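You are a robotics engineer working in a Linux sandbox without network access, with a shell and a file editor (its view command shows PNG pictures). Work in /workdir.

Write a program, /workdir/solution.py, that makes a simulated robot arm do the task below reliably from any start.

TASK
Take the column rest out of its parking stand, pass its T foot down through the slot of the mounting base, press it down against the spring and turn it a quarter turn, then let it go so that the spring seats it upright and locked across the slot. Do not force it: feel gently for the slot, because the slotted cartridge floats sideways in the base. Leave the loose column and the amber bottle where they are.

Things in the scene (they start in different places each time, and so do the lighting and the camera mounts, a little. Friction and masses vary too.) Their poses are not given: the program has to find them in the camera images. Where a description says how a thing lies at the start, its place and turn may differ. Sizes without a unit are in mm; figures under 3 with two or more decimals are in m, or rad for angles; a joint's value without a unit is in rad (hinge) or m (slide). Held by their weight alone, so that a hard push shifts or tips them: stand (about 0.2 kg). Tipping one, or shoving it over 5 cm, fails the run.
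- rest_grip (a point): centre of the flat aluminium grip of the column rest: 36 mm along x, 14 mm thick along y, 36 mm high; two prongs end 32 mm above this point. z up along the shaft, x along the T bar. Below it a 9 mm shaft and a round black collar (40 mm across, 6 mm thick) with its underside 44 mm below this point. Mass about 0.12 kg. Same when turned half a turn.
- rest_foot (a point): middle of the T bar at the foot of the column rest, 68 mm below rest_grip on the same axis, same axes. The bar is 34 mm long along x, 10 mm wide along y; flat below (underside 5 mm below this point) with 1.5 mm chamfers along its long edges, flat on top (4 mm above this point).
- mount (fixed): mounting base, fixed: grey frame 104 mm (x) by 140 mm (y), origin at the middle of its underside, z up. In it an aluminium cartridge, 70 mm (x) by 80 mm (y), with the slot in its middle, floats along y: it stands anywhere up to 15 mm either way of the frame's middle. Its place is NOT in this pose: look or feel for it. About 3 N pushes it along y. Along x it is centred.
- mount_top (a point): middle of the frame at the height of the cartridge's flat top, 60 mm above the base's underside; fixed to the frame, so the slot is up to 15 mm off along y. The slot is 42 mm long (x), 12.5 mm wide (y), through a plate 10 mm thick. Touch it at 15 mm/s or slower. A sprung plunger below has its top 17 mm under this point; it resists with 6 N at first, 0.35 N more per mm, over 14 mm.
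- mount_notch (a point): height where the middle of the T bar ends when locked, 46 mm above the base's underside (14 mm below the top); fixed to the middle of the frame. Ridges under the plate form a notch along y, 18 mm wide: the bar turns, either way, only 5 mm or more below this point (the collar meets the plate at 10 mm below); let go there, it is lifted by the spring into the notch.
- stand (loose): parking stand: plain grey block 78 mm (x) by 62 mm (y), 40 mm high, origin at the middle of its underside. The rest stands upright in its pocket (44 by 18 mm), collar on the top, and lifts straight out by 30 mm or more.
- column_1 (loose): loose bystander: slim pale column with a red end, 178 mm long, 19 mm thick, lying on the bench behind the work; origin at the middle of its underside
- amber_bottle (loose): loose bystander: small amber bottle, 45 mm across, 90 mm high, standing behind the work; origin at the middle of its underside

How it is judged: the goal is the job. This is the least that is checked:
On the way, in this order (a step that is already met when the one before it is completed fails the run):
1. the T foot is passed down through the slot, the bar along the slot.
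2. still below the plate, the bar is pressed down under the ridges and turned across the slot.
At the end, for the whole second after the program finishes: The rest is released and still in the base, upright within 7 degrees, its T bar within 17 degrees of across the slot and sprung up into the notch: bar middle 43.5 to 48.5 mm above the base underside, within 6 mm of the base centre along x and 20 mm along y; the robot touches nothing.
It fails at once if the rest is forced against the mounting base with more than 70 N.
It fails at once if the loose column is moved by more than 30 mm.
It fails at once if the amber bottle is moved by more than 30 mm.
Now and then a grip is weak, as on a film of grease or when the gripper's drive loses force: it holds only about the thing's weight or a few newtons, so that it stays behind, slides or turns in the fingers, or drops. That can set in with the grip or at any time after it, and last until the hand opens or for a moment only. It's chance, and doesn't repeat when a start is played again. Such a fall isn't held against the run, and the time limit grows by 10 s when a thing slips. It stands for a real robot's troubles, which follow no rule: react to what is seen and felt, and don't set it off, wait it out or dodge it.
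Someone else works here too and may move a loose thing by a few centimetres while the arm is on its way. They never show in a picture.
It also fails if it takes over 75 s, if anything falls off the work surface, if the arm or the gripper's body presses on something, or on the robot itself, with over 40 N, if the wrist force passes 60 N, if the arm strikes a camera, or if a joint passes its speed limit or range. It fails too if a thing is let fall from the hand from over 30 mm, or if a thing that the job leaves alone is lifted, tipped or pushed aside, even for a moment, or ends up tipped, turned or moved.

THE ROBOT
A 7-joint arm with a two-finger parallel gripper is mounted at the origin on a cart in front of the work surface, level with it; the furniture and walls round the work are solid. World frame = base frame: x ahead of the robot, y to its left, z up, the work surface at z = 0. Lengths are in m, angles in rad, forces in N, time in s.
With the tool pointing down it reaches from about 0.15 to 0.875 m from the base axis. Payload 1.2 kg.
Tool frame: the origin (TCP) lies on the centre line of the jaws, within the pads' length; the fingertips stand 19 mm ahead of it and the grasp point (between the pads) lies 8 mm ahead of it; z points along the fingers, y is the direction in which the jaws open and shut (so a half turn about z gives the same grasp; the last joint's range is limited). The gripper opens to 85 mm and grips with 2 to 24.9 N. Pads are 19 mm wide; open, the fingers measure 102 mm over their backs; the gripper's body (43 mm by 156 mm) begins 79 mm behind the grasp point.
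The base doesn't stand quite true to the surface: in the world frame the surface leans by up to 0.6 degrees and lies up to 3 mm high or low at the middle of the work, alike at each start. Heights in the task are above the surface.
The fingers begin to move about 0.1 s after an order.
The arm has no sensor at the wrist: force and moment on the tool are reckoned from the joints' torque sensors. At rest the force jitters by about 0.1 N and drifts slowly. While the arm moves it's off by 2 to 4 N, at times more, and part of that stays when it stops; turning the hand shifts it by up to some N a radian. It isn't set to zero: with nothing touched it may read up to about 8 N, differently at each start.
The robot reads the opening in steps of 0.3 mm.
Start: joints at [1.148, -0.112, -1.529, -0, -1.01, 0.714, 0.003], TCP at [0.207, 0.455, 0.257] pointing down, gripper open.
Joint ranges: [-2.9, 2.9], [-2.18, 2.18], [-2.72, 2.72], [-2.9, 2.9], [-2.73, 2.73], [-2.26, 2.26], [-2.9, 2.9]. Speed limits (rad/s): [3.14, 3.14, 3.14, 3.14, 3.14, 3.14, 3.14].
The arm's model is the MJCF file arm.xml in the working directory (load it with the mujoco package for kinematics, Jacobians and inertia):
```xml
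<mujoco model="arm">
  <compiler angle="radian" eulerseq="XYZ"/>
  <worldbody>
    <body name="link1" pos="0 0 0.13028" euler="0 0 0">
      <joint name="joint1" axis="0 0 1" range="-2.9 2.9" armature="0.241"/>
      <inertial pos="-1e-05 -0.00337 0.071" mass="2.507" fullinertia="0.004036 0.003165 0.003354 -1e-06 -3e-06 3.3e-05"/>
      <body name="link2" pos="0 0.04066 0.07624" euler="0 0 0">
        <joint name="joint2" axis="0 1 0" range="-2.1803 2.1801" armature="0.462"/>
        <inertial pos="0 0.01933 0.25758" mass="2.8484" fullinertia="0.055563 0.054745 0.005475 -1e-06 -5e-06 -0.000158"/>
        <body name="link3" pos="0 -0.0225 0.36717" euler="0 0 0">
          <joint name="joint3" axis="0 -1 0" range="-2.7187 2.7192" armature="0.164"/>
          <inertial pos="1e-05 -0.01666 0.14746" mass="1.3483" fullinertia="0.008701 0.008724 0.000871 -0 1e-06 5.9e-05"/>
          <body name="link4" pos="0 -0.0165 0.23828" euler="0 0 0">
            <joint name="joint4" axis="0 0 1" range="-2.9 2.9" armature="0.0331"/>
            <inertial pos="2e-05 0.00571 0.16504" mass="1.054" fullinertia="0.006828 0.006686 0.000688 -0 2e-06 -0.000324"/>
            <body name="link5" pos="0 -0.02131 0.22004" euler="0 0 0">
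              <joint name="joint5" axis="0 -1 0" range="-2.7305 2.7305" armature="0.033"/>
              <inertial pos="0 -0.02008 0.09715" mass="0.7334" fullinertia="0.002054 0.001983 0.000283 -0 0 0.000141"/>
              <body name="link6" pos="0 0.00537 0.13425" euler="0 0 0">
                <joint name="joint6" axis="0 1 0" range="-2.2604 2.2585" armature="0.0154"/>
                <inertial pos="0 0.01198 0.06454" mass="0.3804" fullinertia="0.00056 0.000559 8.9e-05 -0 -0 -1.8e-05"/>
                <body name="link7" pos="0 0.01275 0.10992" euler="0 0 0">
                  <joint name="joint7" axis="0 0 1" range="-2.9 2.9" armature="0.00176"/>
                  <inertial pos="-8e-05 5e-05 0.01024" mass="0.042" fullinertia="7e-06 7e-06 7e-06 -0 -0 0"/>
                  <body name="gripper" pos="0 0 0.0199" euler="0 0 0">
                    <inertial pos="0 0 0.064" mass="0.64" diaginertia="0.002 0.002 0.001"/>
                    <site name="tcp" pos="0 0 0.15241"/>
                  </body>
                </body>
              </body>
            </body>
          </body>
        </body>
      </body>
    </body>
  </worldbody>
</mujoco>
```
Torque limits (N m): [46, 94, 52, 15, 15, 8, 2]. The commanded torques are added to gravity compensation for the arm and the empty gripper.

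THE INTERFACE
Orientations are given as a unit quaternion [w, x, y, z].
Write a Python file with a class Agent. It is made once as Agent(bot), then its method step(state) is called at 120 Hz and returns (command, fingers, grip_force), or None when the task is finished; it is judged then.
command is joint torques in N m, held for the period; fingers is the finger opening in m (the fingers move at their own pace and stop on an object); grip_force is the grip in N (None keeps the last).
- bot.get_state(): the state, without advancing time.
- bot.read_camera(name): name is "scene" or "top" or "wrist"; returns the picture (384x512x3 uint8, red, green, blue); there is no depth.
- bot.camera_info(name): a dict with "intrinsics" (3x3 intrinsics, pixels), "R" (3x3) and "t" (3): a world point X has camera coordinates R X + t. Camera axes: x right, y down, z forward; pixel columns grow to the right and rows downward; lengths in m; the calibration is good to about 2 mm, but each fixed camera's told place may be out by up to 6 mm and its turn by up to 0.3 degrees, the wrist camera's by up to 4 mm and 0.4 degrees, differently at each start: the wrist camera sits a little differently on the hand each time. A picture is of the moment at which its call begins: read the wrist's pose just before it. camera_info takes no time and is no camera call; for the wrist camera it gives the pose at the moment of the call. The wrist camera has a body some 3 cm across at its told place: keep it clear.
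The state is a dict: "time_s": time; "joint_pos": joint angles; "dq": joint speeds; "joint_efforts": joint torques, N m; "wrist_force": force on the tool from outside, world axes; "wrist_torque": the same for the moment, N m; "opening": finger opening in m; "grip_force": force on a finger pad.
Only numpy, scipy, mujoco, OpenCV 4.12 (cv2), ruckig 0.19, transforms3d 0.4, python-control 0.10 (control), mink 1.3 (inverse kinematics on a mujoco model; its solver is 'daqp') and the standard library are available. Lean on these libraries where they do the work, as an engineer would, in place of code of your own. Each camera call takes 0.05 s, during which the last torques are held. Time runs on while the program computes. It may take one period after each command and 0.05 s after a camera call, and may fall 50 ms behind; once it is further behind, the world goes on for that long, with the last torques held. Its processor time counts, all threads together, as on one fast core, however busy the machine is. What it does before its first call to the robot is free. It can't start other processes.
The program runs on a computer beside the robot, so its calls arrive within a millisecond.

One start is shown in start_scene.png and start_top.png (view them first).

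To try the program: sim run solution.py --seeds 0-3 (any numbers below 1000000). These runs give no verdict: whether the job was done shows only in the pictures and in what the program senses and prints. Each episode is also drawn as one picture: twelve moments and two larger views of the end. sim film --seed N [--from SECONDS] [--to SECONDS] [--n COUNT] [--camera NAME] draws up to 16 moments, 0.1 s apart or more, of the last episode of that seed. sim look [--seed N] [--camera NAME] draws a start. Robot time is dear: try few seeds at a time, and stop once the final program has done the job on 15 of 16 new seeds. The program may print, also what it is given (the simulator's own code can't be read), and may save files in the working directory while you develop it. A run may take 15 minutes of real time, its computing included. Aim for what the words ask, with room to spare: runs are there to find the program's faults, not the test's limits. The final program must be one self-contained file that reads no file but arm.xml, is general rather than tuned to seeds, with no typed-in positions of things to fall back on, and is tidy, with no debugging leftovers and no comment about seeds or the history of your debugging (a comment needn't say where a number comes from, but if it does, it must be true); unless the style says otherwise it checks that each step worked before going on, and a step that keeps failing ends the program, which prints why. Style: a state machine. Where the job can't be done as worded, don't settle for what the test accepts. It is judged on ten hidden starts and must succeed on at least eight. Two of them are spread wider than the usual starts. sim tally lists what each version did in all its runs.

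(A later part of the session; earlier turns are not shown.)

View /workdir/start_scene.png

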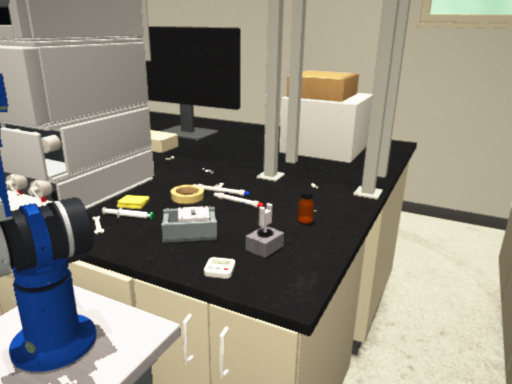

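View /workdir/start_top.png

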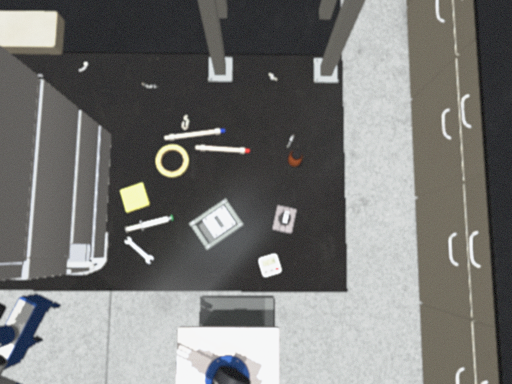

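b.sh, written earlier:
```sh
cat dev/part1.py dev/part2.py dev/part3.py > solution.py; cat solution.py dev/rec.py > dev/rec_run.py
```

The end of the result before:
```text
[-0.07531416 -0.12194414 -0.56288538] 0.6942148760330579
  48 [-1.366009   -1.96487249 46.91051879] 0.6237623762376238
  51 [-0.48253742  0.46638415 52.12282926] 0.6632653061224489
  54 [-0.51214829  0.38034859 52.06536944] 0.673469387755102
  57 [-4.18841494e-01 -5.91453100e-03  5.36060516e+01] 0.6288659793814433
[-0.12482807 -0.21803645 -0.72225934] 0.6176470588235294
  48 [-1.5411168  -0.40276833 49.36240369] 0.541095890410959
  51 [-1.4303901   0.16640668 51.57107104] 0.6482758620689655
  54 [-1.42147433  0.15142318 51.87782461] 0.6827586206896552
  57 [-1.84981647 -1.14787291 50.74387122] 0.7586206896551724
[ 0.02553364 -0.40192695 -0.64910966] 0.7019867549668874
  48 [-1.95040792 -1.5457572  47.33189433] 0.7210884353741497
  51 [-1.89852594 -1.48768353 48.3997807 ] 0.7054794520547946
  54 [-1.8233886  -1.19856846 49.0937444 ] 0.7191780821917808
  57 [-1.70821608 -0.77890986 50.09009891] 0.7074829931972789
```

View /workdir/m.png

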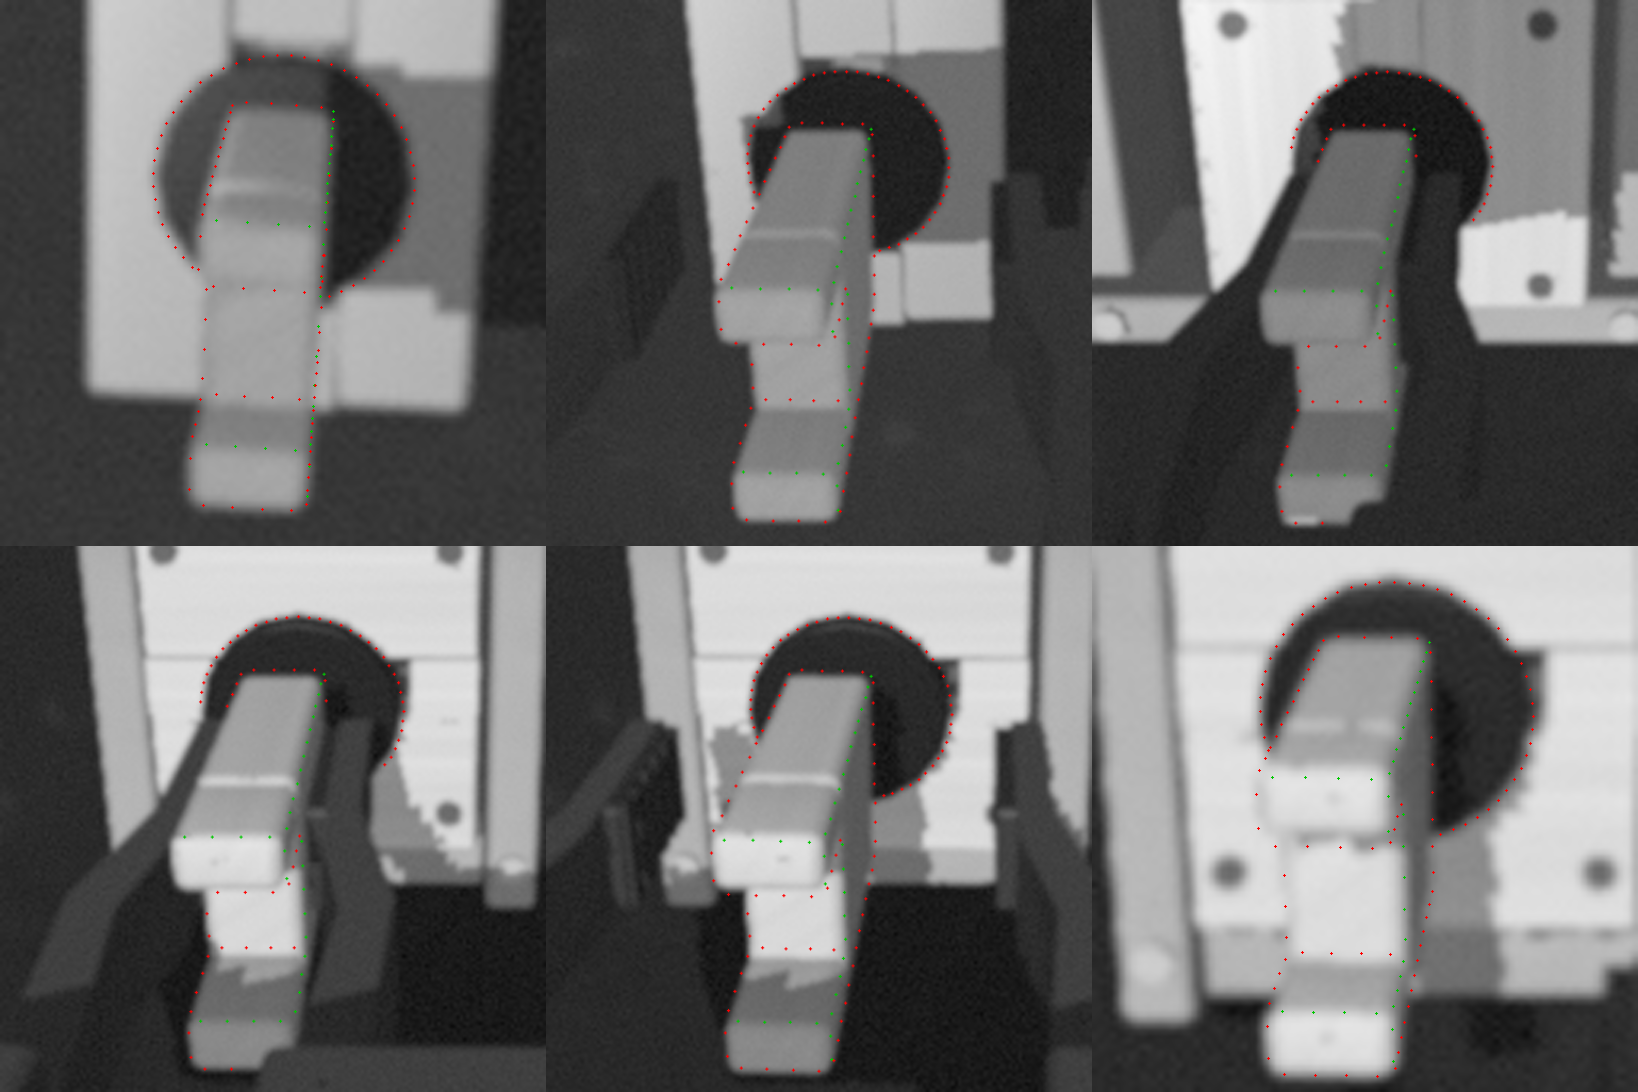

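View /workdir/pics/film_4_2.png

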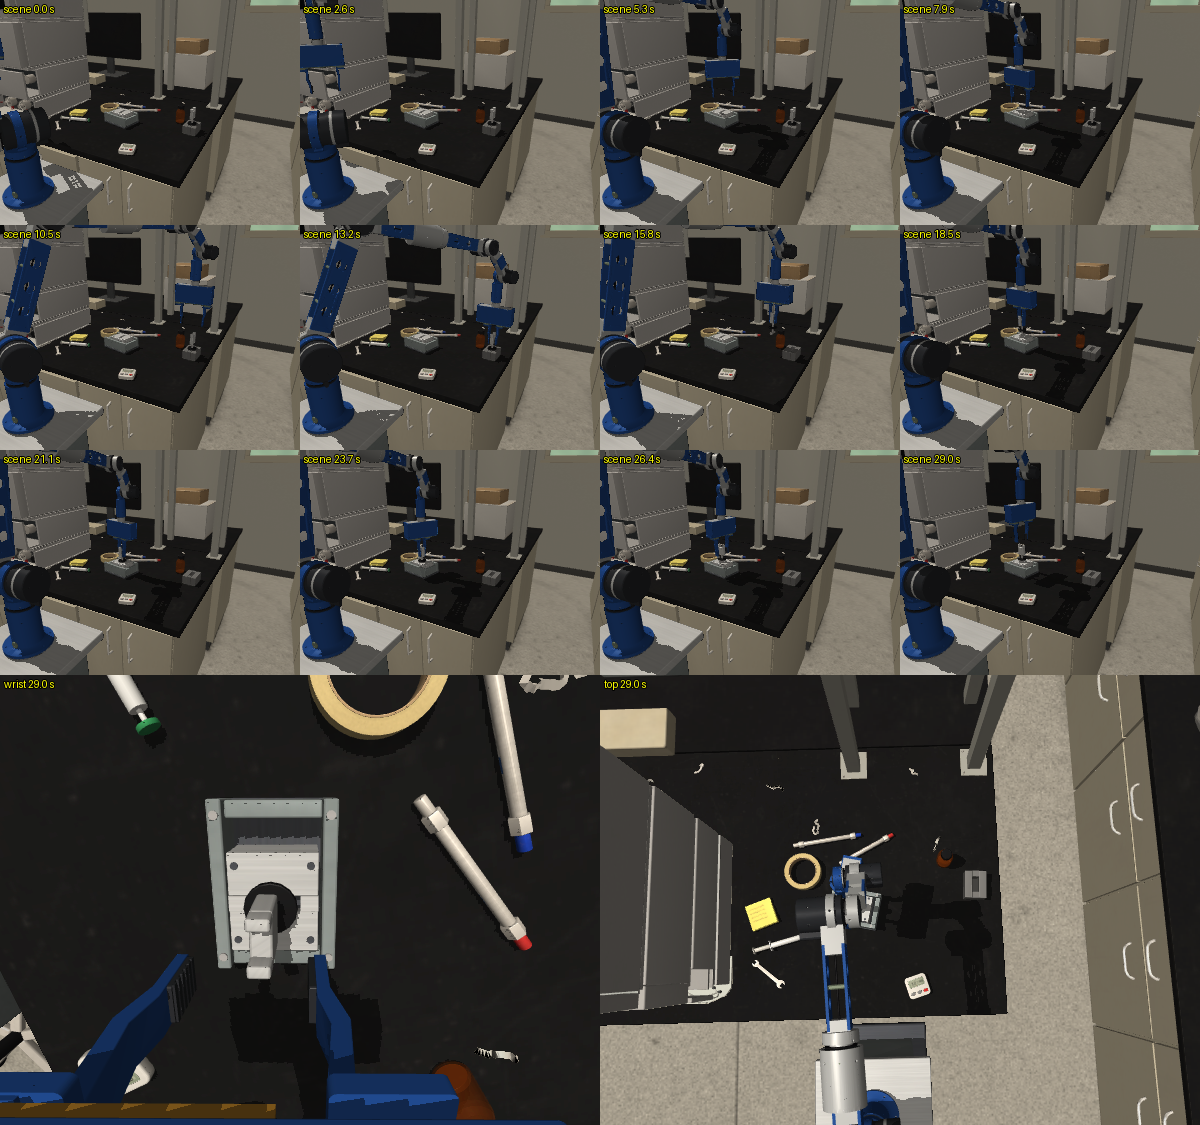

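```bash
cd /workdir; python - <<'E'
s=open('dev/part1.py').read()
s=s.replace('tone=PALE, spacing=4):','tone=PALE, spacing=4, rounding=0.0):').replace('middle = centre + half * (side_a','middle = centre + (half - rounding) * (side_a')
s=s.replace('''        crease = seen & other_seen & (tone[:, 0] == PALE) & bool(model.boxes)
''','''        crease = seen & other_seen & bool(model.boxes)
        visible &= ~crease | (tone[:, 0] == PALE)
''')
open('dev/part1.py','w').write(s)
E
sh b.sh; cat > dev/z.py <<'E'
import sys,pickle;sys.path.insert(0,'.');import solution as S;from solution import *;from tools import *
np.set_printoptions(precision=1,suppress=True,linewidth=200)
D=pickle.load(open('data/r66730.pkl','rb'))
L=[l for l in D['log'] if 25.6<l['time_s']<26.1];print(np.diff([l['joint_pos'] for l in L],axis=0)[:12]*1e4)
def cam(i): T=np.eye(4);T[:3,:3]=i['R'];T[:3,3]=i['t'];return np.linalg.inv(T)
def tool(p): T=np.eye(4);T[:3,:3]=p['R'];T[:3,3]=p['p'];return T
_,P=pickle.load(open('data/p1.pkl','rb'));eye=relative(tool(P[1]),cam(P[1]['info']))
V=[None]+[View(p['img'],p['info']['intrinsics'],tool(p),eye,p['st']['opening']) for p in P[1:]]
run(fit(V[1:6],CARTRIDGE,shift(.415,.105,.06)@spin(37*DEG),ON_SURFACE,True))
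W=[View(p['img'],p['info']['intrinsics'],p['tool'],D['eye'],p['opening']) for p in D['pics'][4:]]
def mk(r,w,cr,wy=14):
    m=Model().box((0,0,0),(36,14,36),rounding=r)
    m.samples=m.samples[~((m.samples[:,2]>17*MM)&(abs(m.samples[:,0])>(18-w)*MM))]
    for x in(-1,1):m.box((x*(18-w/2),0,25),(w,wy,14),rounding=r)
    m.samples=m.samples[~((abs(m.samples[:,2]-18.4*MM)<.45*MM)&(abs(m.samples[:,0])>(18-w-.1)*MM))]
    return m.circle((0,0,-38),cr,DARK,60).circle((0,0,-44),cr,DARK,60,-1)
def d(T): return np.r_[T[:3,3]/MM,Rotation.from_matrix(T[:3,:3]).as_euler('ZYX')/DEG]
for r,w,cr in product((.2,.4,.6),(6,7,8),(19.7,20)):
    m=mk(r,w,cr);o=[];sc=[];g=[]
    for vs,G in((V[6:9],shift(.5443,-.2014,.084)@spin(-4.5*DEG)),(W[:2],D['fits'][1]['pose']),(W[-2:],D['slot']@spin(np.pi/2)@shift(z=.053))):
        c=run(fit(vs,m,G,IN_SLOT));sc.append(c.score*100);g.append(c.pose[2,3]*1e3)
        o+=[(run(fit([v],m,c.pose,IN_SLOT)).pose-c.pose)[2,3]*1e3 for v in vs]
    h=np.array([d(relative(v.carrier@DOWN,run(fit([v],m,v.carrier@DOWN,IN_FINGERS)).pose)) for v in W[2:7]])
    print(r,w,cr,np.array(sc),np.array(g),np.array(o),h.mean(0)[[0,1,2,4]],h.std(0)[[0,2,4]])
E
python dev/z.py
```

```text
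[[ 0.8  0.1  0.8  3.4  2.6  6.5 -1.5]
 [ 1.   0.2  0.1  2.6 -0.4 -0.8 -0.4]
 [ 1.5 -0.1 -1.2 -1.2 -2.3 -5.3  0.7]
 [ 2.   0.3 -1.1 -2.9 -3.2 -7.2  0.3]
 [ 1.3  1.  -0.7 -0.6 -1.2 -3.7 -0.9]
 [ 0.6  0.9 -0.5  2.1  0.6  0.4 -1. ]
 [ 0.6  0.3  0.2  2.2  0.3  0.1 -0.4]
 [ 0.7 -0.2  0.1 -0.3  0.1 -0.1  0.7]
 [ 1.1 -0.7  0.3 -2.3  0.2 -0.   0.4]
 [ 1.  -0.6  0.8 -1.2  0.   0.7 -0.7]
 [ 0.3 -0.7  0.7  0.8  1.3  2.4 -0.3]
 [ 0.1 -0.4  0.7  1.3  2.1  2.9 -0.1]]
0.2 6 19.7 [86.5 93.7 92.6] [ 86.9  83.2 108.2] [-4.6  0.9 -5.5 -3.2 -0.7  0.  -2.2] [-1.3  0.5 -1.2  0.3] [0.3 0.8 0.4]
0.2 6 20 [73.5 86.5 89.4] [ 87.2  81.4 106.3] [-5.3 -0.3 -7.8 -4.7 -1.4 -0.5 -3.2] [-1.4  0.7 -1.8  1. ] [0.2 0.9 0.4]
0.2 7 19.7 [86.5 93.7 92.6] [ 86.9  83.2 108.2] [-4.6  0.9 -5.5 -3.2 -0.7  0.  -2.2] [-1.3  0.5 -1.2  0.3] [0.3 0.8 0.4]
0.2 7 20 [72.2 86.5 89.4] [ 87.2  81.4 106.3] [-5.3 -0.3 -7.8 -4.7 -1.4 -0.5 -3.2] [-1.4  0.7 -1.8  1. ] [0.2 0.9 0.4]
0.2 8 19.7 [87.9 93.7 92.6] [ 86.9  83.2 108.2] [-4.6  0.9 -5.5 -3.2 -0.7  0.  -2.2] [-1.3  0.5 -1.2  0.3] [0.3 0.8 0.4]
0.2 8 20 [72.2 86.3 89.4] [ 87.2  81.4 106.3] [-5.3 -0.3 -7.8 -4.7 -1.4 -0.5 -3.2] [-1.4  0.7 -1.8  1. ] [0.2 0.9 0.4]
0.4 6 19.7 [86.5 93.7 92.6] [ 86.9  83.2 108.2] [-4.6  0.9 -5.5 -3.2 -0.7  0.  -2.2] [-1.3  0.5 -1.2  0.3] [0.3 0.8 0.4]
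0.4 6 20 [73.5 86.5 89.4] [ 87.2  81.4 106.3] [-5.3 -0.3 -7.8 -4.7 -1.4 -0.5 -3.2] [-1.4  0.7 -1.8  1. ] [0.2 0.9 0.4]
0.4 7 19.7 [86.5 93.7 92.6] [ 86.9  83.2 108.2] [-4.6  0.9 -5.5 -3.2 -0.7  0.  -2.2] [-1.3  0.5 -1.2  0.3] [0.3 0.8 0.4]
0.4 7 20 [72.2 86.5 89.4] [ 87.2  81.4 106.3] [-5.3 -0.3 -7.8 -4.7 -1.4 -0.5 -3.2] [-1.4  0.7 -1.8  1. ] [0.2 0.9 0.4]
0.4 8 19.7 [87.9 93.7 92.6] [ 86.9  83.2 108.2] [-4.6  0.9 -5.5 -3.2 -0.7  0.  -2.2] [-1.3  0.5 -1.2  0.3] [0.3 0.8 0.4]
0.4 8 20 [72.2 86.3 89.4] [ 87.2  81.4 106.3] [-5.3 -0.3 -7.8 -4.7 -1.4 -0.5 -3.2] [-1.4  0.7 -1.8  1. ] [0.2 0.9 0.4]
0.6 6 19.7 [86.5 93.7 92.6] [ 86.9  83.2 108.2] [-4.6  0.9 -5.5 -3.2 -0.7  0.  -2.2] [-1.3  0.5 -1.2  0.3] [0.3 0.8 0.4]
0.6 6 20 [73.5 86.5 89.4] [ 87.2  81.4 106.3] [-5.3 -0.3 -7.8 -4.7 -1.4 -0.5 -3.2] [-1.4  0.7 -1.8  1. ] [0.2 0.9 0.4]
0.6 7 19.7 [86.5 93.7 92.6] [ 86.9  83.2 108.2] [-4.6  0.9 -5.5 -3.2 -0.7  0.  -2.2] [-1.3  0.5 -1.2  0.3] [0.3 0.8 0.4]
0.6 7 20 [72.2 86.5 89.4] [ 87.2  81.4 106.3] [-5.3 -0.3 -7.8 -4.7 -1.4 -0.5 -3.2] [-1.4  0.7 -1.8  1. ] [0.2 0.9 0.4]
0.6 8 19.7 [87.9 93.7 92.6] [ 86.9  83.2 108.2] [-4.6  0.9 -5.5 -3.2 -0.7  0.  -2.2] [-1.3  0.5 -1.2  0.3] [0.3 0.8 0.4]
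0.6 8 20 [72.2 86.3 89.4] [ 87.2  81.4 106.3] [-5.3 -0.3 -7.8 -4.7 -1.4 -0.5 -3.2] [-1.4  0.7 -1.8  1. ] [0.2 0.9 0.4]
```

```bash
cd /workdir; sed -i 's|np.array(size) / 2$|np.array(size) / 2 - rounding|; s|(half - rounding) \* (side_a|half * (side_a|' dev/part1.py; sh b.sh; sed -i 's/(.2,.4,.6),(6,7,8),(19.7,20)/(.1,.3,.5),(6,7,8),(19.5,19.75)/' dev/z.py; python dev/z.py | tail -18
```

```text
0.1 6 19.5 [81.9 82.4 77.1] [ 85.7  84.7 110.9] [-0.1 -1.2 -1.5 -0.8 -1.  -0.4 -0.9] [-0.7  0.5 -0.3  0.3] [0.1 0.2 0.1]
0.1 6 19.75 [80.2 80.  73.2] [ 85.8  84.4 110.5] [-0.4 -1.6 -2.1 -1.5 -1.1 -0.  -1.4] [-0.9  0.5 -0.5  0.5] [0.1 0.3 0.1]
0.1 7 19.5 [83.8 84.5 76.4] [ 85.7  84.7 110.9] [-0.4 -1.9 -1.5 -0.5 -1.1 -0.7 -2.8] [-0.8  0.4 -0.4  0.4] [0.2 0.3 0.1]
0.1 7 19.75 [81.6 81.4 73.9] [ 85.7  84.3 110.8] [-0.6 -2.1 -2.3 -1.7 -1.  -1.1 -3.8] [-1.1  0.5 -0.8  0.5] [0.2 0.4 0.1]
0.1 8 19.5 [85.9 84.4 76.1] [ 85.7  84.5 111.3] [-0.3  0.4 -1.3 -0.6 -0.9 -0.2 -0.6] [-0.9  0.4 -0.5  0.3] [0.1 0.2 0.1]
0.1 8 19.75 [84.5 82.7 72.5] [ 85.8  84.2 111.3] [-0.5  0.1 -1.4 -1.4 -1.  -0.2 -0.8] [-1.   0.5 -0.6  0.5] [0.1 0.2 0.1]
0.3 6 19.5 [79.6 81.7 74.6] [ 85.9  85.5 112.1] [ 0.5  0.4 -0.5 -1.  -0.5  0.6 -0.5] [-0.1  0.2  0.8  0.7] [0.1 0.2 0.1]
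0.3 6 19.75 [78.6 77.6 70.5] [ 86.   85.3 112.2] [ 0.3 -0.1 -0.5 -1.7 -0.5  0.4 -1.4] [-0.3  0.3  0.7  0.9] [0.1 0.3 0.1]
0.3 7 19.5 [81.3 85.2 76.8] [ 85.8  85.6 112.4] [ 0.3 -0.2 -0.5 -0.9 -0.6  0.3 -2.3] [-0.   0.3  0.9  0.7] [0.1 0.3 0.1]
0.3 7 19.75 [79.7 81.4 73.6] [ 85.9  85.5 112.3] [-0.  -0.5 -1.1 -2.6 -0.6  0.3 -4. ] [-0.3  0.3  0.7  0.8] [0.1 0.2 0.1]
0.3 8 19.5 [83.1 85.5 77.1] [ 85.8  85.3 112.4] [ 0.4  1.5 -0.3 -0.9 -0.5  0.3 -0.6] [-0.3  0.3  0.4  0.6] [0.2 0.4 0.1]
0.3 8 19.75 [82.2 82.1 72.6] [ 85.8  85.2 112.4] [ 0.3  1.  -0.1 -1.8 -0.5  0.2 -0.7] [-0.5  0.3  0.2  0.8] [0.2 0.4 0.1]
0.5 6 19.5 [75.5 76.3 70.6] [ 85.9  86.3 112.9] [ 0.6  1.8  0.  -1.4 -0.1  1.  -0.6] [0.5 0.1 2.  0.9] [0.1 0.3 0.1]
0.5 6 19.75 [72.3 72.5 65. ] [ 86.   86.3 112.8] [ 0.8  1.3  0.2 -2.5 -0.1  0.9 -1.6] [0.3 0.1 1.8 1.2] [0.1 0.3 0.1]
0.5 7 19.5 [76.4 79.  73.1] [ 85.8  86.4 113.1] [ 0.2  1.5 -0.3 -1.8 -0.2  0.8 -2.7] [0.5 0.1 2.  0.9] [0.1 0.3 0.1]
0.5 7 19.75 [74.1 75.6 67.8] [ 85.9  86.4 112.7] [-0.4  1.1 -1.4 -4.4 -0.2  0.9 -4.2] [0.1 0.2 1.3 1. ] [0.4 0.8 0.2]
0.5 8 19.5 [79.2 82.1 74.8] [ 85.5  86.4 111.9] [ 0.3  1.9  0.2 -1.9 -0.1  1.2 -0.4] [0.4 0.2 1.4 1. ] [0.3 0.6 0.2]
0.5 8 19.75 [76.9 79.  71. ] [ 85.7  86.3 111.9] [-0.1  1.6  0.3 -2.7  0.   1.8 -1. ] [0.1 0.2 1.3 1.2] [0.3 0.6 0.2]
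```

```bash
cd /workdir; python - <<'E'
s=open('dev/part1.py').read()
a=s.index('def rest_model');b=s.index('def cartridge_model')
s=s[:a]+'''def rest_model():
    """Grip, prongs and collar, about the centre of the grip. Rounded edges make them look a little small."""
    model = Model().box((0, 0, 0), (36, 14, 36), rounding=0.25)
    for x in (-14, 14):
        model.box((x, 0, 25), (8, 14, 14), rounding=0.25)
    seams = (np.abs(model.samples[:, 2] - 18 * MM) < 0.5 * MM) & (np.abs(model.samples[:, 0]) > 10 * MM)
    model.samples = model.samples[~seams]
    return model.circle((0, 0, -38), 19.5, DARK, 60).circle((0, 0, -44), 19.5, DARK, 60, face=-1)


'''+s[b:]
s=s.replace('''PARKED_REST =''','''FALLEN_REST = rest_model().box((0, 0, -68.5), (34, 10, 9), spacing=3, rounding=0.25)
FALLEN_REST.samples = FALLEN_REST.samples[FALLEN_REST.samples[:, -1] == PALE]  # the collar is as dark as the bench
PARKED_REST =''')
a=s.index("# Heights along the rest");b=s.index('\n\n# ------')
s=s[:a]+s[b+1:]
s=s.replace('''def turns(''','''def locate(views, model, guesses, radius, freedom):
    """Search the last view round the guesses, then fit in all views."""
    rough, = yield from search(views[-1], model, guesses, radius)
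    return (yield from fit(views, model, rough.pose, freedom))


def spot(view, model, guesses, radius):
    """Likely poses within a wide area, best first. Each is searched again in its own perspective."""
    matches = []
    for rough in (yield from search(view, model, guesses, radius, count=6)):
        if np.hypot(*rough.pose[:2, 3]) < REACH:
            matches += yield from search(view, model, turns(rough.pose, 15 * DEG, 5 * DEG), 25 * MM)
    return sorted(matches, key=lambda match: -match.score)


def turns(''').replace('AXES = np.eye(3)\n','AXES = np.eye(3)\nREACH = 0.85\n')
s=s.replace('return max(matches, key=lambda match: match.score)','return max(matches, key=lambda match: match.score, default=Match(0.0, None))')
open('dev/part1.py','w').write(s)

s=open('dev/part2.py').read()
s=s.replace('''    DAMPING = np.array([13, 32, 18, 1.8, 1.8, 0.7, 0.04])
''','''    MOTOR_DAMPING = np.array([13, 42, 24, 2.0, 2.4, 0.8, 0.04])
    LINK_DAMPING = np.array([12, 14, 7, 1.2, 0.8, 0.45, 0.04])
''').replace('self.DAMPING * (2 * speed - self.state["dq"] - self.link_speed)','self.MOTOR_DAMPING * (speed - self.state["dq"]) + self.LINK_DAMPING * (speed - self.link_speed)')
s=s.replace('''        self.tool_task.set_target(mink.SE3.from_matrix(self.tool_at(self.path.current_position)))
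''','').replace('''mink.solve_ik(self.reference, [self.tool_task, self.posture_task], DT, "daqp", 1e-9, limits=self.limits)''','self.joint_speed(self.reference, self.path.current_position)')
s=s.replace('''    def move(self''','''    def joint_speed(self, configuration, coordinates):
        """Joint speeds that bring the configuration to the path coordinates in one period."""
        self.tool_task.set_target(mink.SE3.from_matrix(self.tool_at(coordinates)))
        return mink.solve_ik(configuration, [self.tool_task, self.posture_task], DT, "daqp", 1e-9, limits=self.limits)

    def can_follow(self, tools):
        """Whether the joints can take the tool through these poses, the wrist clear of base and bench."""
        configuration = mink.Configuration(self.model, self.reference.q)
        start = self.path.current_position
        for tool in tools:
            end = self.coordinates(tool)
            for coordinates in np.linspace(start, end, 50):
                configuration.integrate_inplace(self.joint_speed(configuration, coordinates), DT)
                error, wrist = self.tool_task.compute_error(configuration), configuration.data.body("link6").xpos
                if np.linalg.norm(error) > 0.01 or np.hypot(*wrist[:2]) < 0.18 or wrist[2] < 0.15:
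                    return False
                yield BUSY
            start = end
        return True

    def move(self''')
open('dev/part2.py','w').write(s)
E
cat > dev/part3.py <<'E'

# ---------------------------------------------------------------- the job

FOOT = shift(z=-68 * MM)  # middle of the T bar, from the centre of the grip
PLATE_TOP = 60 * MM
LYING_FLAT = pose((0, 0, 13 * MM), (100 * DEG, 0, 0))  # the rest on its collar and both prongs
LYING_ON_EDGE = pose((0, 0, 19 * MM), (0, 92 * DEG, 0))

# Heights of the grip's centre above the work surface ...
PARKED = 84 * MM
CARRIED = 175 * MM  # the foot clears the bottle
# ... and above the top of the slotted plate.
FOOT_ON_PLATE = 73 * MM
FOOT_IN_SLOT = 64 * MM
FOOT_ON_PLUNGER = 56 * MM
LOCKED = 54 * MM
UNDER_RIDGES = 49 * MM
COLLAR_ON_PLATE = 44 * MM

OPEN, SHUT = 70 * MM, 0.0
GRIP_FORCE = 24.9
TOUCH_SPEED = 12 * MM
TOUCH_FORCE = 4.5
COLLAR_FORCE = 15.0  # the spring alone gives about 10 N
BUMP_FORCE = 22.0
SLOT_TRIES = np.array([0, 2.5, -2.5, 5, -5]) * MM  # sideways offsets at which to feel for the slot
MAX_VISITS = 7

# How far a guessed pose may be off, along and about its own axes.
LEVEL = np.r_[10 * MM, 10 * MM, 3 * MM, 0.5 * DEG, 0.5 * DEG, 5 * DEG]
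FLOATING = np.r_[0.1 * MM, 5 * MM, 0.05 * MM, 0.05 * DEG, 0.05 * DEG, 0.05 * DEG]
LOOSE = np.r_[[5 * MM] * 3, [5 * DEG] * 3]
RECOGNISED = 0.5  # least score of a fit that is believed

State = Enum("State", "SURVEY MEASURE_SLOT FIND_REST REACH GRASP LIFT CARRY ALIGN INSERT PRESS TURN "
                      "RELEASE INSPECT SEARCH DONE")


class Setback(Exception):
    """A step did not work. The machine goes on from `state`, or else repeats the step."""

    def __init__(self, reason, state=None):
        super().__init__(reason)
        self.state = state


def model_for(rest):
    return REST if lean(rest) < 45 * DEG else FALLEN_REST


def hand_over(frame, height):
    """The tool pointing down over a frame at a height above the surface, its camera facing outward."""
    return facing(pose((*frame[:2, 3], height), (0, 0, heading(frame))), bearing(frame)) @ DOWN


def roomy_side(frame):
    """The sense of turning (1 or -1) that takes a hand headed like the frame toward the middle of its range."""
    return -1 if wrap(heading(frame) - bearing(frame)) > 0 else 1


def grasps(rest):
    """Tool poses that hold the grip, best first: along the shaft or, if the rest lies, slanted to it."""
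    if lean(rest) < 4 * DEG:
        return [hand_over(rest, rest[2, 3])]
    if lean(rest) < 30 * DEG:
        return [facing(rest, bearing(rest)) @ DOWN]
    sides = sorted((rest @ spin(k * np.pi / 2) for k in range(4)), key=lambda side: side[2, 0])
    return [side @ pitch(sign * min(lean(rest) - tilt, 75 * DEG)) @ shift(z=12 * MM) @ DOWN
            for tilt in (30 * DEG, 45 * DEG) for side, sign in ((sides[0], -1), (sides[-1], 1))]


class Agent:
    """The state machine. Each state is a method that returns the next state or raises a Setback.

    SURVEY > MEASURE_SLOT > FIND_REST > REACH > GRASP > LIFT > CARRY > ALIGN > INSERT > PRESS > TURN
    > RELEASE > INSPECT > DONE. A rest that slipped is released where it is supported, and one that
    fell is looked for in SEARCH; either way INSPECT measures it and leads back to REACH.
    """

    def __init__(self, bot):
        self.bot = bot
        self.arm = Arm()
        self.fingers = OPEN
        self.wrist_eye = None  # the wrist camera in the tool frame
        self.slot = None  # middle of the slot at the top of the plate
        self.stand = None  # the rest as it was first seen, parked
        self.false_stands = []
        self.rest = None  # the rest as it was last seen out of the hand
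        self.held = None  # the rest in the tool frame
        self.free_force = 0.0  # vertical force reading with nothing touched
        self.slot_misses = 0
        self.machine = self.run()

    def step(self, state):
        deadline = time.process_time() + 0.4 * DT
        self.arm.sense(state)
        for signal in self.machine:
            if signal != BUSY or time.process_time() > deadline:
                return self.arm.torque(), self.fingers, GRIP_FORCE
        return None

    def run(self):
        state, visits, trouble = State.SURVEY, Counter(), None
        while state is not State.DONE:
            visits[state] += 1
            if visits[state] > MAX_VISITS:
                self.report(f"giving up at {state.name}, tried {MAX_VISITS} times; last trouble: {trouble}")
                return
            try:
                state = yield from getattr(self, state.name.lower())()
            except Setback as setback:
                trouble = str(setback)
                self.report(f"{state.name}: {trouble}")
                state = setback.state or state

    # ------------------------------------------------------------ states

    def survey(self):
        """Draw the hand in, clear of the furniture and the top camera's view; find base and stand roughly."""
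        yield from self.go(spin(bearing(self.arm.tool)) @ shift(0.28, 0, 0.25) @ DOWN)
        view = yield from self.look("top")
        middle = view.intrinsics[:2, 2]
        frame = best_of((yield from spot(
            view, FRAME, turns(pose(view.point_at(middle, PLATE_TOP)), 90 * DEG, 5 * DEG), 0.45)))
        if frame.score < 0.55:
            raise Setback("the mounting base is not in the top picture")
        cartridge, = yield from search(view, CARTRIDGE, turns(frame.pose, 4 * DEG, 2 * DEG), 20 * MM)
        stands = yield from spot(view, PARKED_REST, turns(pose(view.point_at(middle, PARKED)), 90 * DEG, 7.5 * DEG), 0.45)
        stand = best_of(match for match in stands
                        if all(distance(match.pose, other) > 80 * MM for other in [frame.pose, *self.false_stands]))
        if stand.score < 0.35:
            self.false_stands.clear()
            raise Setback("the parked rest is not in the top picture")
        self.slot, self.stand = facing(cartridge.pose, bearing(cartridge.pose)), stand.pose
        return State.MEASURE_SLOT

    def measure_slot(self):
        """Three views of the cartridge give both the slot and the camera's true place on the hand."""
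        views = []
        for angle, height in ((90 * DEG, 0.14), (90 * DEG, 0.06), (0, 0.06)):
            yield from self.go(self.slot @ spin(roomy_side(self.slot) * angle) @ shift(-15 * MM, 0, height) @ DOWN)
            views.append((yield from self.look()))
        rough, = yield from search(views[-1], CARTRIDGE, turns(self.slot, 8 * DEG, 2 * DEG), 35 * MM)
        told_eye = self.wrist_eye.copy()
        match = yield from fit(views, CARTRIDGE, rough.pose, LEVEL, calibrate=True)
        if match.score < 0.75:
            self.wrist_eye = told_eye
            raise Setback("the cartridge is not recognised from close by", State.SURVEY)
        self.slot = upright(match.pose)
        return State.FIND_REST

    def find_rest(self):
        yield from self.rise_to(0.16)
        yield from self.go(hand_over(self.stand, 0.16))
        view = yield from self.look()
        parked = best_of((yield from spot(view, PARKED_REST, turns(self.stand, 90 * DEG, 6 * DEG), 80 * MM)))
        parked = yield from fit([view], PARKED_REST, parked.pose, LEVEL)
        rest = yield from fit([view], REST, parked.pose, LEVEL / 3)
        if min(parked.score, rest.score) < RECOGNISED:
            self.false_stands.append(self.stand)
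            raise Setback("the parked rest is not under the hand", State.SURVEY)
        self.rest = rest.pose
        return State.REACH

    def reach(self):
        """Bring the open fingers round the grip and see that it is still there."""
        grasp = yield from self.choose_grasp()
        standoff = grasp @ shift(z=-60 * MM)
        yield from self.go(shift(z=max(0, self.arm.tool[2, 3] - standoff[2, 3])) @ standoff)
        if lean(self.rest) > 4 * DEG:
            yield from self.go(standoff, 0.15)
        yield from self.tare()
        if not (yield from self.go(grasp, 0.06, until=lambda: self.load > 8)):
            raise Setback("the fingers met something on the way down", State.INSPECT)
        match = yield from fit([(yield from self.look())], model_for(self.rest), self.rest, LOOSE)
        if match.score < RECOGNISED or distance(match.pose, self.rest) > 5 * MM:
            raise Setback("the rest is no longer where it was seen", State.INSPECT)
        self.rest = match.pose
        return State.GRASP

    def grasp(self):
        yield from self.tare()
        self.fingers = SHUT
        yield from self.arm.wait(1.2, until=lambda: self.arm.state["grip_force"] > 0.8 * GRIP_FORCE)
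        yield from self.arm.wait(0.1)
        self.held = squared_by_pads(relative(self.arm.tool, self.rest))
        if abs(self.slack) > 2 * MM or self.arm.state["grip_force"] < 0.6 * GRIP_FORCE:
            raise Setback("the fingers have no firm hold of the grip", State.RELEASE)
        yield from self.measure_hold()
        self.slot_misses = 0
        return State.PRESS if self.in_slot(self.rest_in_hand) else State.LIFT

    def lift(self):
        """Lift a little and see that the rest comes along."""
        start = self.rest_in_hand
        yield from self.go(shift(z=16 * MM) @ self.arm.tool, 0.08)
        if (yield from self.measure_hold()) > 4 * MM:
            yield from self.put(start, 0.03, until=lambda: self.load > TOUCH_FORCE)
            raise Setback("the rest slides in the fingers", State.RELEASE)
        return State.CARRY

    def carry(self):
        yield from self.go(shift(z=CARRIED - self.rest_in_hand[2, 3]) @ self.arm.tool, 0.2)
        for tool in self.route(self.arm.tool, self.held, self.slot):
            yield from self.go(tool)
        if (yield from self.measure_hold()) > 4 * MM:
            self.report("the rest moved in the fingers on the way; allowing for it")
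        return State.ALIGN

    def align(self):
        """Hold the foot just over the slot, checking on both the hold and the floating cartridge."""
        offset = shift(y=SLOT_TRIES[self.slot_misses % len(SLOT_TRIES)], z=FOOT_ON_PLATE + 7 * MM)
        yield from self.put(self.slot @ offset, 0.06, until=lambda: self.load > COLLAR_FORCE)
        view = yield from self.look()
        moved = yield from self.measure_hold(view)
        cartridge = yield from fit([view], CARTRIDGE, self.slot, FLOATING)
        if cartridge.score > RECOGNISED:
            moved += distance(cartridge.pose, self.slot)
            self.slot = upright(cartridge.pose)
        if moved > 3 * MM:
            raise Setback("the foot is not yet over the slot")
        yield from self.put(self.slot @ offset, 0.03)
        return State.INSERT

    def insert(self):
        """Feel down through the slot as far as the plunger."""
        yield from self.tare()
        offset = shift(y=SLOT_TRIES[self.slot_misses % len(SLOT_TRIES)], z=FOOT_ON_PLUNGER)
        yield from self.put(self.slot @ offset, TOUCH_SPEED, until=lambda: self.load > TOUCH_FORCE)
        yield from self.measure_hold()
        if not self.in_slot(self.rest_in_hand):
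            self.slot_misses += 1
            yield from self.go(shift(z=5 * MM) @ self.arm.tool, 0.03)
            raise Setback("the foot met the plate", State.ALIGN)
        if lean(self.arm.tool @ DOWN) > 6 * DEG or np.linalg.norm(self.held[:3, 3]) > 8 * MM:
            raise Setback("the hold is too far off to press and turn with", State.RELEASE)
        return State.PRESS

    def press(self):
        """Press against the spring until the collar is felt on the plate, then ease off a little."""
        def bottomed():
            return self.load > COLLAR_FORCE and self.height(self.rest_in_hand) < UNDER_RIDGES - 2 * MM

        axis = self.axis()
        if lean(self.rest_in_hand) > 2 * DEG:
            yield from self.put(axis @ shift(z=self.height(self.rest_in_hand)), 0.03)
        yield from self.put(axis @ shift(z=COLLAR_ON_PLATE - 4 * MM), TOUCH_SPEED, until=bottomed)
        turning_height = np.clip(self.height(self.rest_in_hand) + 2 * MM, COLLAR_ON_PLATE, UNDER_RIDGES - 2 * MM)
        yield from self.put(axis @ shift(z=turning_height), TOUCH_SPEED)
        slip = yield from self.measure_hold()
        if slip > 4 * MM or self.height(self.rest_in_hand) > UNDER_RIDGES - 1 * MM:
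            raise Setback("the bar did not go under the ridges", State.RELEASE)
        return State.TURN

    def turn(self):
        """Turn the bar across the slot and follow the spring up into the mouth of the notch."""
        def blocked():
            return abs(heading(self.arm.lag)) > 3 * DEG or self.slack > 2 * MM

        turned = wrap(heading(self.rest_in_hand) - heading(self.slot), np.pi)
        sense = np.sign(turned) if abs(turned) > 20 * DEG else roomy_side(self.arm.tool)
        across = self.axis() @ spin(sense * np.pi / 2 - turned)
        height = max(self.height(self.rest_in_hand), COLLAR_ON_PLATE + 1.5 * MM)
        if not (yield from self.put(across @ shift(z=height), 0.03, turn_rate=0.9, until=blocked)):
            yield from self.go(self.arm.tool, TOUCH_SPEED)
            raise Setback("the bar does not turn freely", State.RELEASE)
        yield from self.measure_hold()
        yield from self.put(across @ shift(z=LOCKED - 2 * MM), TOUCH_SPEED, until=lambda: self.load < -TOUCH_FORCE)
        return State.RELEASE

    def release(self):
        self.rest = self.rest_in_hand
        yield from self.open_hand()
        return State.INSPECT

    def inspect(self):
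        """Back off, measure the free rest from two sides and tell whether it is locked."""
        height = max(self.rest[2, 3] + 70 * MM, 0.13)
        if distance(self.arm.tool, self.rest) < 50 * MM:
            yield from self.go(self.arm.tool @ shift(z=-65 * MM), 0.12)
        yield from self.rise_to(height - 10 * MM)
        above, views = hand_over(self.rest, height), []
        for angle in (0, 70 * DEG):
            yield from self.go(above @ spin(-roomy_side(above) * angle))
            views.append((yield from self.look()))
        model = model_for(self.rest)
        guesses = [guess @ pose(rotation_vector=(tilt * DEG, 0, 0))
                   for guess in turns(self.rest, 30 * DEG, 7.5 * DEG) for tilt in (0, -10, 10)]
        match = best_of([(yield from fit(views, model, self.rest, LOOSE)),
                         (yield from locate(views, model, guesses, 60 * MM, LOOSE)),
                         (yield from locate(views[::-1], model, guesses, 60 * MM, LOOSE))])
        if match.score < RECOGNISED:
            raise Setback("the rest is not under the hand", State.SEARCH)
        self.rest = match.pose
        foot = relative(self.slot, self.rest @ FOOT)
        askew, sunk = wrap(heading(foot) - np.pi / 2, np.pi), LOCKED - self.height(self.rest)
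        if not (self.in_slot(self.rest) and lean(foot) < 5 * DEG and abs(askew) < 10 * DEG
                and abs(sunk) < 3 * MM and abs(foot[0, 3]) < 5 * MM):
            return State.REACH
        self.report(f"locked: {askew / DEG:.1f} deg from across the slot, leaning {lean(foot) / DEG:.1f} deg, "
                    f"bar {foot[0, 3] / MM:.1f} mm off centre and {-foot[2, 3] / MM:.1f} mm below the top")
        return State.DONE

    def search(self):
        """Look down from high up for a rest that has left the hand: standing, or lying on bench or base."""
        yield from self.open_hand()
        yield from self.rise_to(0.22)
        yield from self.go(hand_over(self.rest, 0.24))
        view = yield from self.look()
        postures = [shift(z=height) for height in (PARKED, PLATE_TOP + FOOT_ON_PLUNGER, PLATE_TOP + FOOT_ON_PLATE)]
        postures += [shift(z=floor) @ lying for floor in (0, PLATE_TOP) for lying in (LYING_FLAT, LYING_ON_EDGE)]
        matches = []
        for posture in postures:
            model, guesses = model_for(posture), turns(shift(*self.rest[:2, 3]) @ posture, np.pi, 10 * DEG)
            for rough in (yield from spot(view, model, guesses, 0.2))[:2]:
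                matches.append((yield from fit([view], model, rough.pose, LOOSE)))
        match = best_of(matches)
        if match.score < RECOGNISED:
            raise Setback("the rest is nowhere to be seen")
        self.rest = match.pose
        return State.INSPECT

    # ------------------------------------------------------------ where things are

    @property
    def rest_in_hand(self):
        return self.arm.tool @ self.held

    @property
    def slack(self):
        """How much wider the fingers stand than the held grip is."""
        return self.arm.state["opening"] - (14 if abs(self.held[1, 1]) > 0.7 else 36) * MM

    @property
    def load(self):
        """Upward force on the tool."""
        return self.arm.force[2] - self.free_force

    def height(self, rest):
        return rest[2, 3] - self.slot[2, 3]

    def in_slot(self, rest):
        return (distance(rest @ FOOT, self.slot) < 35 * MM and lean(rest) < 30 * DEG
                and self.height(rest) < FOOT_IN_SLOT)

    def axis(self):
        """Upright frame on the plate, headed like the held rest: midway along the slot, at the foot across it."""
        foot = relative(self.slot, self.rest_in_hand @ FOOT)
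        return self.slot @ shift(y=foot[1, 3]) @ spin(heading(foot))

    @staticmethod
    def route(tool, held, slot):
        """Tool poses that first bring the lifted rest over the slot and then stand it upright."""
        over = slot @ shift(z=CARRIED - slot[2, 3]) @ np.linalg.inv(held)
        swung = spin(heading(over) - heading(tool)) @ tool
        swung[:3, 3] = over[:3, 3]
        return [swung, over] if lean(over @ DOWN) > 10 * DEG else [over]

    def choose_grasp(self):
        """The first grasp from which the arm gets the foot into the slot; heads the slot to suit it."""
        for grasp in grasps(self.rest):
            held = relative(grasp, self.rest)
            tool_in_slot = shift(z=FOOT_ON_PLUNGER) @ np.linalg.inv(held)

            def awkwardness(slot):
                """A slanted hand should lean toward the stand, where there is room; an upright one face outward."""
                tool = slot @ tool_in_slot
                if lean(tool @ DOWN) > 20 * DEG:
                    return distance(tool @ shift(z=-0.2), self.stand)
                return abs(wrap(heading(tool) - bearing(tool)))

            for slot in sorted((self.slot, self.slot @ spin(np.pi)), key=awkwardness):
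                if (yield from self.arm.can_follow([grasp, *self.route(grasp, held, slot), slot @ tool_in_slot])):
                    self.slot = slot
                    return grasp
        raise Setback("the arm cannot get hold of the rest as it lies", State.INSPECT)

    # ------------------------------------------------------------ sensing

    def look(self, name="wrist"):
        yield from self.arm.settle()
        info, tool, opening = self.bot.camera_info(name), self.arm.tool, self.arm.state["opening"]
        picture = self.bot.read_camera(name)
        self.arm.sense(self.bot.get_state())
        camera = np.linalg.inv(np.vstack([np.c_[info["R"], info["t"]], [0, 0, 0, 1]]))
        if name != "wrist":
            return View(picture, info["intrinsics"], np.eye(4), camera)
        if self.wrist_eye is None:
            self.wrist_eye = relative(tool, camera)
        return View(picture, info["intrinsics"], tool, self.wrist_eye, opening)

    def tare(self):
        yield from self.arm.settle()
        self.free_force = self.arm.force[2]

    def measure_hold(self, view=None):
        """See how the rest sits in the fingers. Returns how far its grip or foot has slipped."""
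        view = view or (yield from self.look())
        self.check_held()
        along_jaws = np.abs(self.held[1, :3]) > 0.7
        freedom = np.r_[np.where(along_jaws, 1, 4) * MM, np.where(along_jaws, 4, 0.3) * DEG]
        model = model_for(self.rest_in_hand)
        match = yield from fit([view], model, view.carrier @ self.held, freedom)
        if match.score < 0.65:
            guesses = [view.carrier @ shift(z=slide * MM) @ pitch(swing * DEG) @ self.held
                       for slide in sorted(range(-24, 29, 4), key=abs) for swing in range(-30, 31, 6)]
            match = best_of([match, (yield from locate([view], model, guesses, 25 * MM, freedom))])
        self.check_held()
        if match.score < RECOGNISED:
            raise Setback("the rest is not recognised between the fingers")
        before, self.held = self.held, relative(view.carrier, match.pose)
        return max(distance(before, self.held), distance(before @ FOOT, self.held @ FOOT))

    def dropped(self):
        return self.held is not None and self.slack < -4 * MM

    def check_held(self):
        if self.dropped():
            self.rest = self.rest_in_hand
            raise Setback("the rest has slipped out of the fingers", State.SEARCH)

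    def report(self, text):
        print(f"{self.arm.state['time_s']:5.1f} s  {text}")

    # ------------------------------------------------------------ moving

    def go(self, tool, speed=0.3, turn_rate=1.4, until=lambda: False):
        """Move the tool, watching for a drop or a bump. Returns False if `until` stopped it."""
        start, start_force = self.arm.tool, self.arm.force
        bumped = False

        def stop():
            nonlocal bumped
            bumped = np.linalg.norm(self.arm.force - start_force) > BUMP_FORCE
            return bumped or self.dropped() or until()

        arrived = yield from self.arm.move(tool, speed, turn_rate, stop)
        if bumped:
            yield from self.arm.move(start, speed, turn_rate)
            supported = self.held is not None and self.in_slot(self.rest_in_hand)
            raise Setback("something is in the way", State.RELEASE if supported else None)
        self.check_held()
        return arrived

    def put(self, rest, speed, **options):
        """Move the held rest to a pose."""
        return (yield from self.go(rest @ np.linalg.inv(self.held), speed, **options))

    def rise_to(self, height):
        if height > self.arm.tool[2, 3]:
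            yield from self.go(shift(z=height - self.arm.tool[2, 3]) @ self.arm.tool)

    def open_hand(self):
        self.fingers, self.held = OPEN, None
        yield from self.arm.wait(1.5, until=lambda: self.arm.state["opening"] > OPEN - 10 * MM)
E
python - <<'E'
s=open('dev/part3.py').read()
s=s.replace('''class Agent:''','''def squared_by_pads(held):
    """A pose in the tool frame, centred between the pads with its nearest face flat against them."""
    normal = held[:3, np.abs(held[1, :3]).argmax()]
    result = pose(rotation_vector=np.cross(normal * np.sign(normal[1]), AXES[1])) @ held
    result[:3, 3] = held[:3, 3] * (1, 0, 1)
    return result


class Agent:''')
open('dev/part3.py','w').write(s)
s=open('dev/part1.py').read()
s=s.replace('from itertools','from enum import Enum\nfrom itertools').replace('for reach in (5, 5, 4, 3, 3, 2, 2, 2):','for reach in (8, 8, 6) * (len(views) > 1) + (5, 5, 4, 3, 3, 2, 2, 2):')
open('dev/part1.py','w').write(s)
E
sh b.sh; sim run dev/rec_run.py --seeds 3-6
```

```text
seed 3: ran (53.95 s, 0.22 s of it while the program computed)
  peaks (forces smoothed over 0.04 s; joint_speed as a share of its limit): {'wrist_N': 17.54, 'joint_speed': 0.46}
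  printed:
     24.3 s  PRESS: the bar did not go under the ridges
     34.9 s  PRESS: the bar did not go under the ridges
     52.4 s  locked: -0.8 deg from across the slot, leaning 0.4 deg, bar -0.2 mm off centre and 13.6 mm below the top
    data/r34394.pkl
seed 4: ran (30.25 s, 0.13 s of it while the program computed)
  peaks (forces smoothed over 0.04 s; joint_speed as a share of its limit): {'wrist_N': 13.97, 'joint_speed': 0.59}
  printed:
     28.8 s  locked: -0.6 deg from across the slot, leaning 0.5 deg, bar -1.6 mm off centre and 13.8 mm below the top
    data/r49867.pkl
seed 5: ran (53.27 s, 0.23 s of it while the program computed)
  peaks (forces smoothed over 0.04 s; joint_speed as a share of its limit): {'wrist_N': 1.29, 'joint_speed': 0.6}
  printed:
      6.9 s  MEASURE_SLOT: the cartridge is not recognised from close by
     14.2 s  MEASURE_SLOT: the cartridge is not recognised from close by
     21.8 s  MEASURE_SLOT: the cartridge is not recognised from close by
     28.9 s  MEASURE_SLOT: the cartridge is not recognised from close by
     36.6 s  MEASURE_SLOT: the cartridge is not recognised from close by
     44.1 s  MEASURE_SLOT: the cartridge is not recognised from close by
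     51.7 s  MEASURE_SLOT: the cartridge is not recognised from close by
     51.7 s  giving up at SURVEY, tried 7 times; last trouble: the cartridge is not recognised from close by
    data/r7352.pkl
seed 6: ran (41.43 s, 0.15 s of it while the program computed)
  peaks (forces smoothed over 0.04 s; joint_speed as a share of its limit): {'wrist_N': 8.93, 'joint_speed': 0.46}
  printed:
     23.5 s  PRESS: the bar did not go under the ridges
     40.0 s  locked: -0.9 deg from across the slot, leaning 0.2 deg, bar -1.7 mm off centre and 13.8 mm below the top
    data/r96251.pkl
seed 3 drawn, picture: /workdir/pics/film_8_3.png
seed 4 drawn, picture: /workdir/pics/film_8_4.png
seed 5 drawn, picture: /workdir/pics/film_8_5.png
seed 6 drawn, picture: /workdir/pics/film_8_6.png
4 run
```

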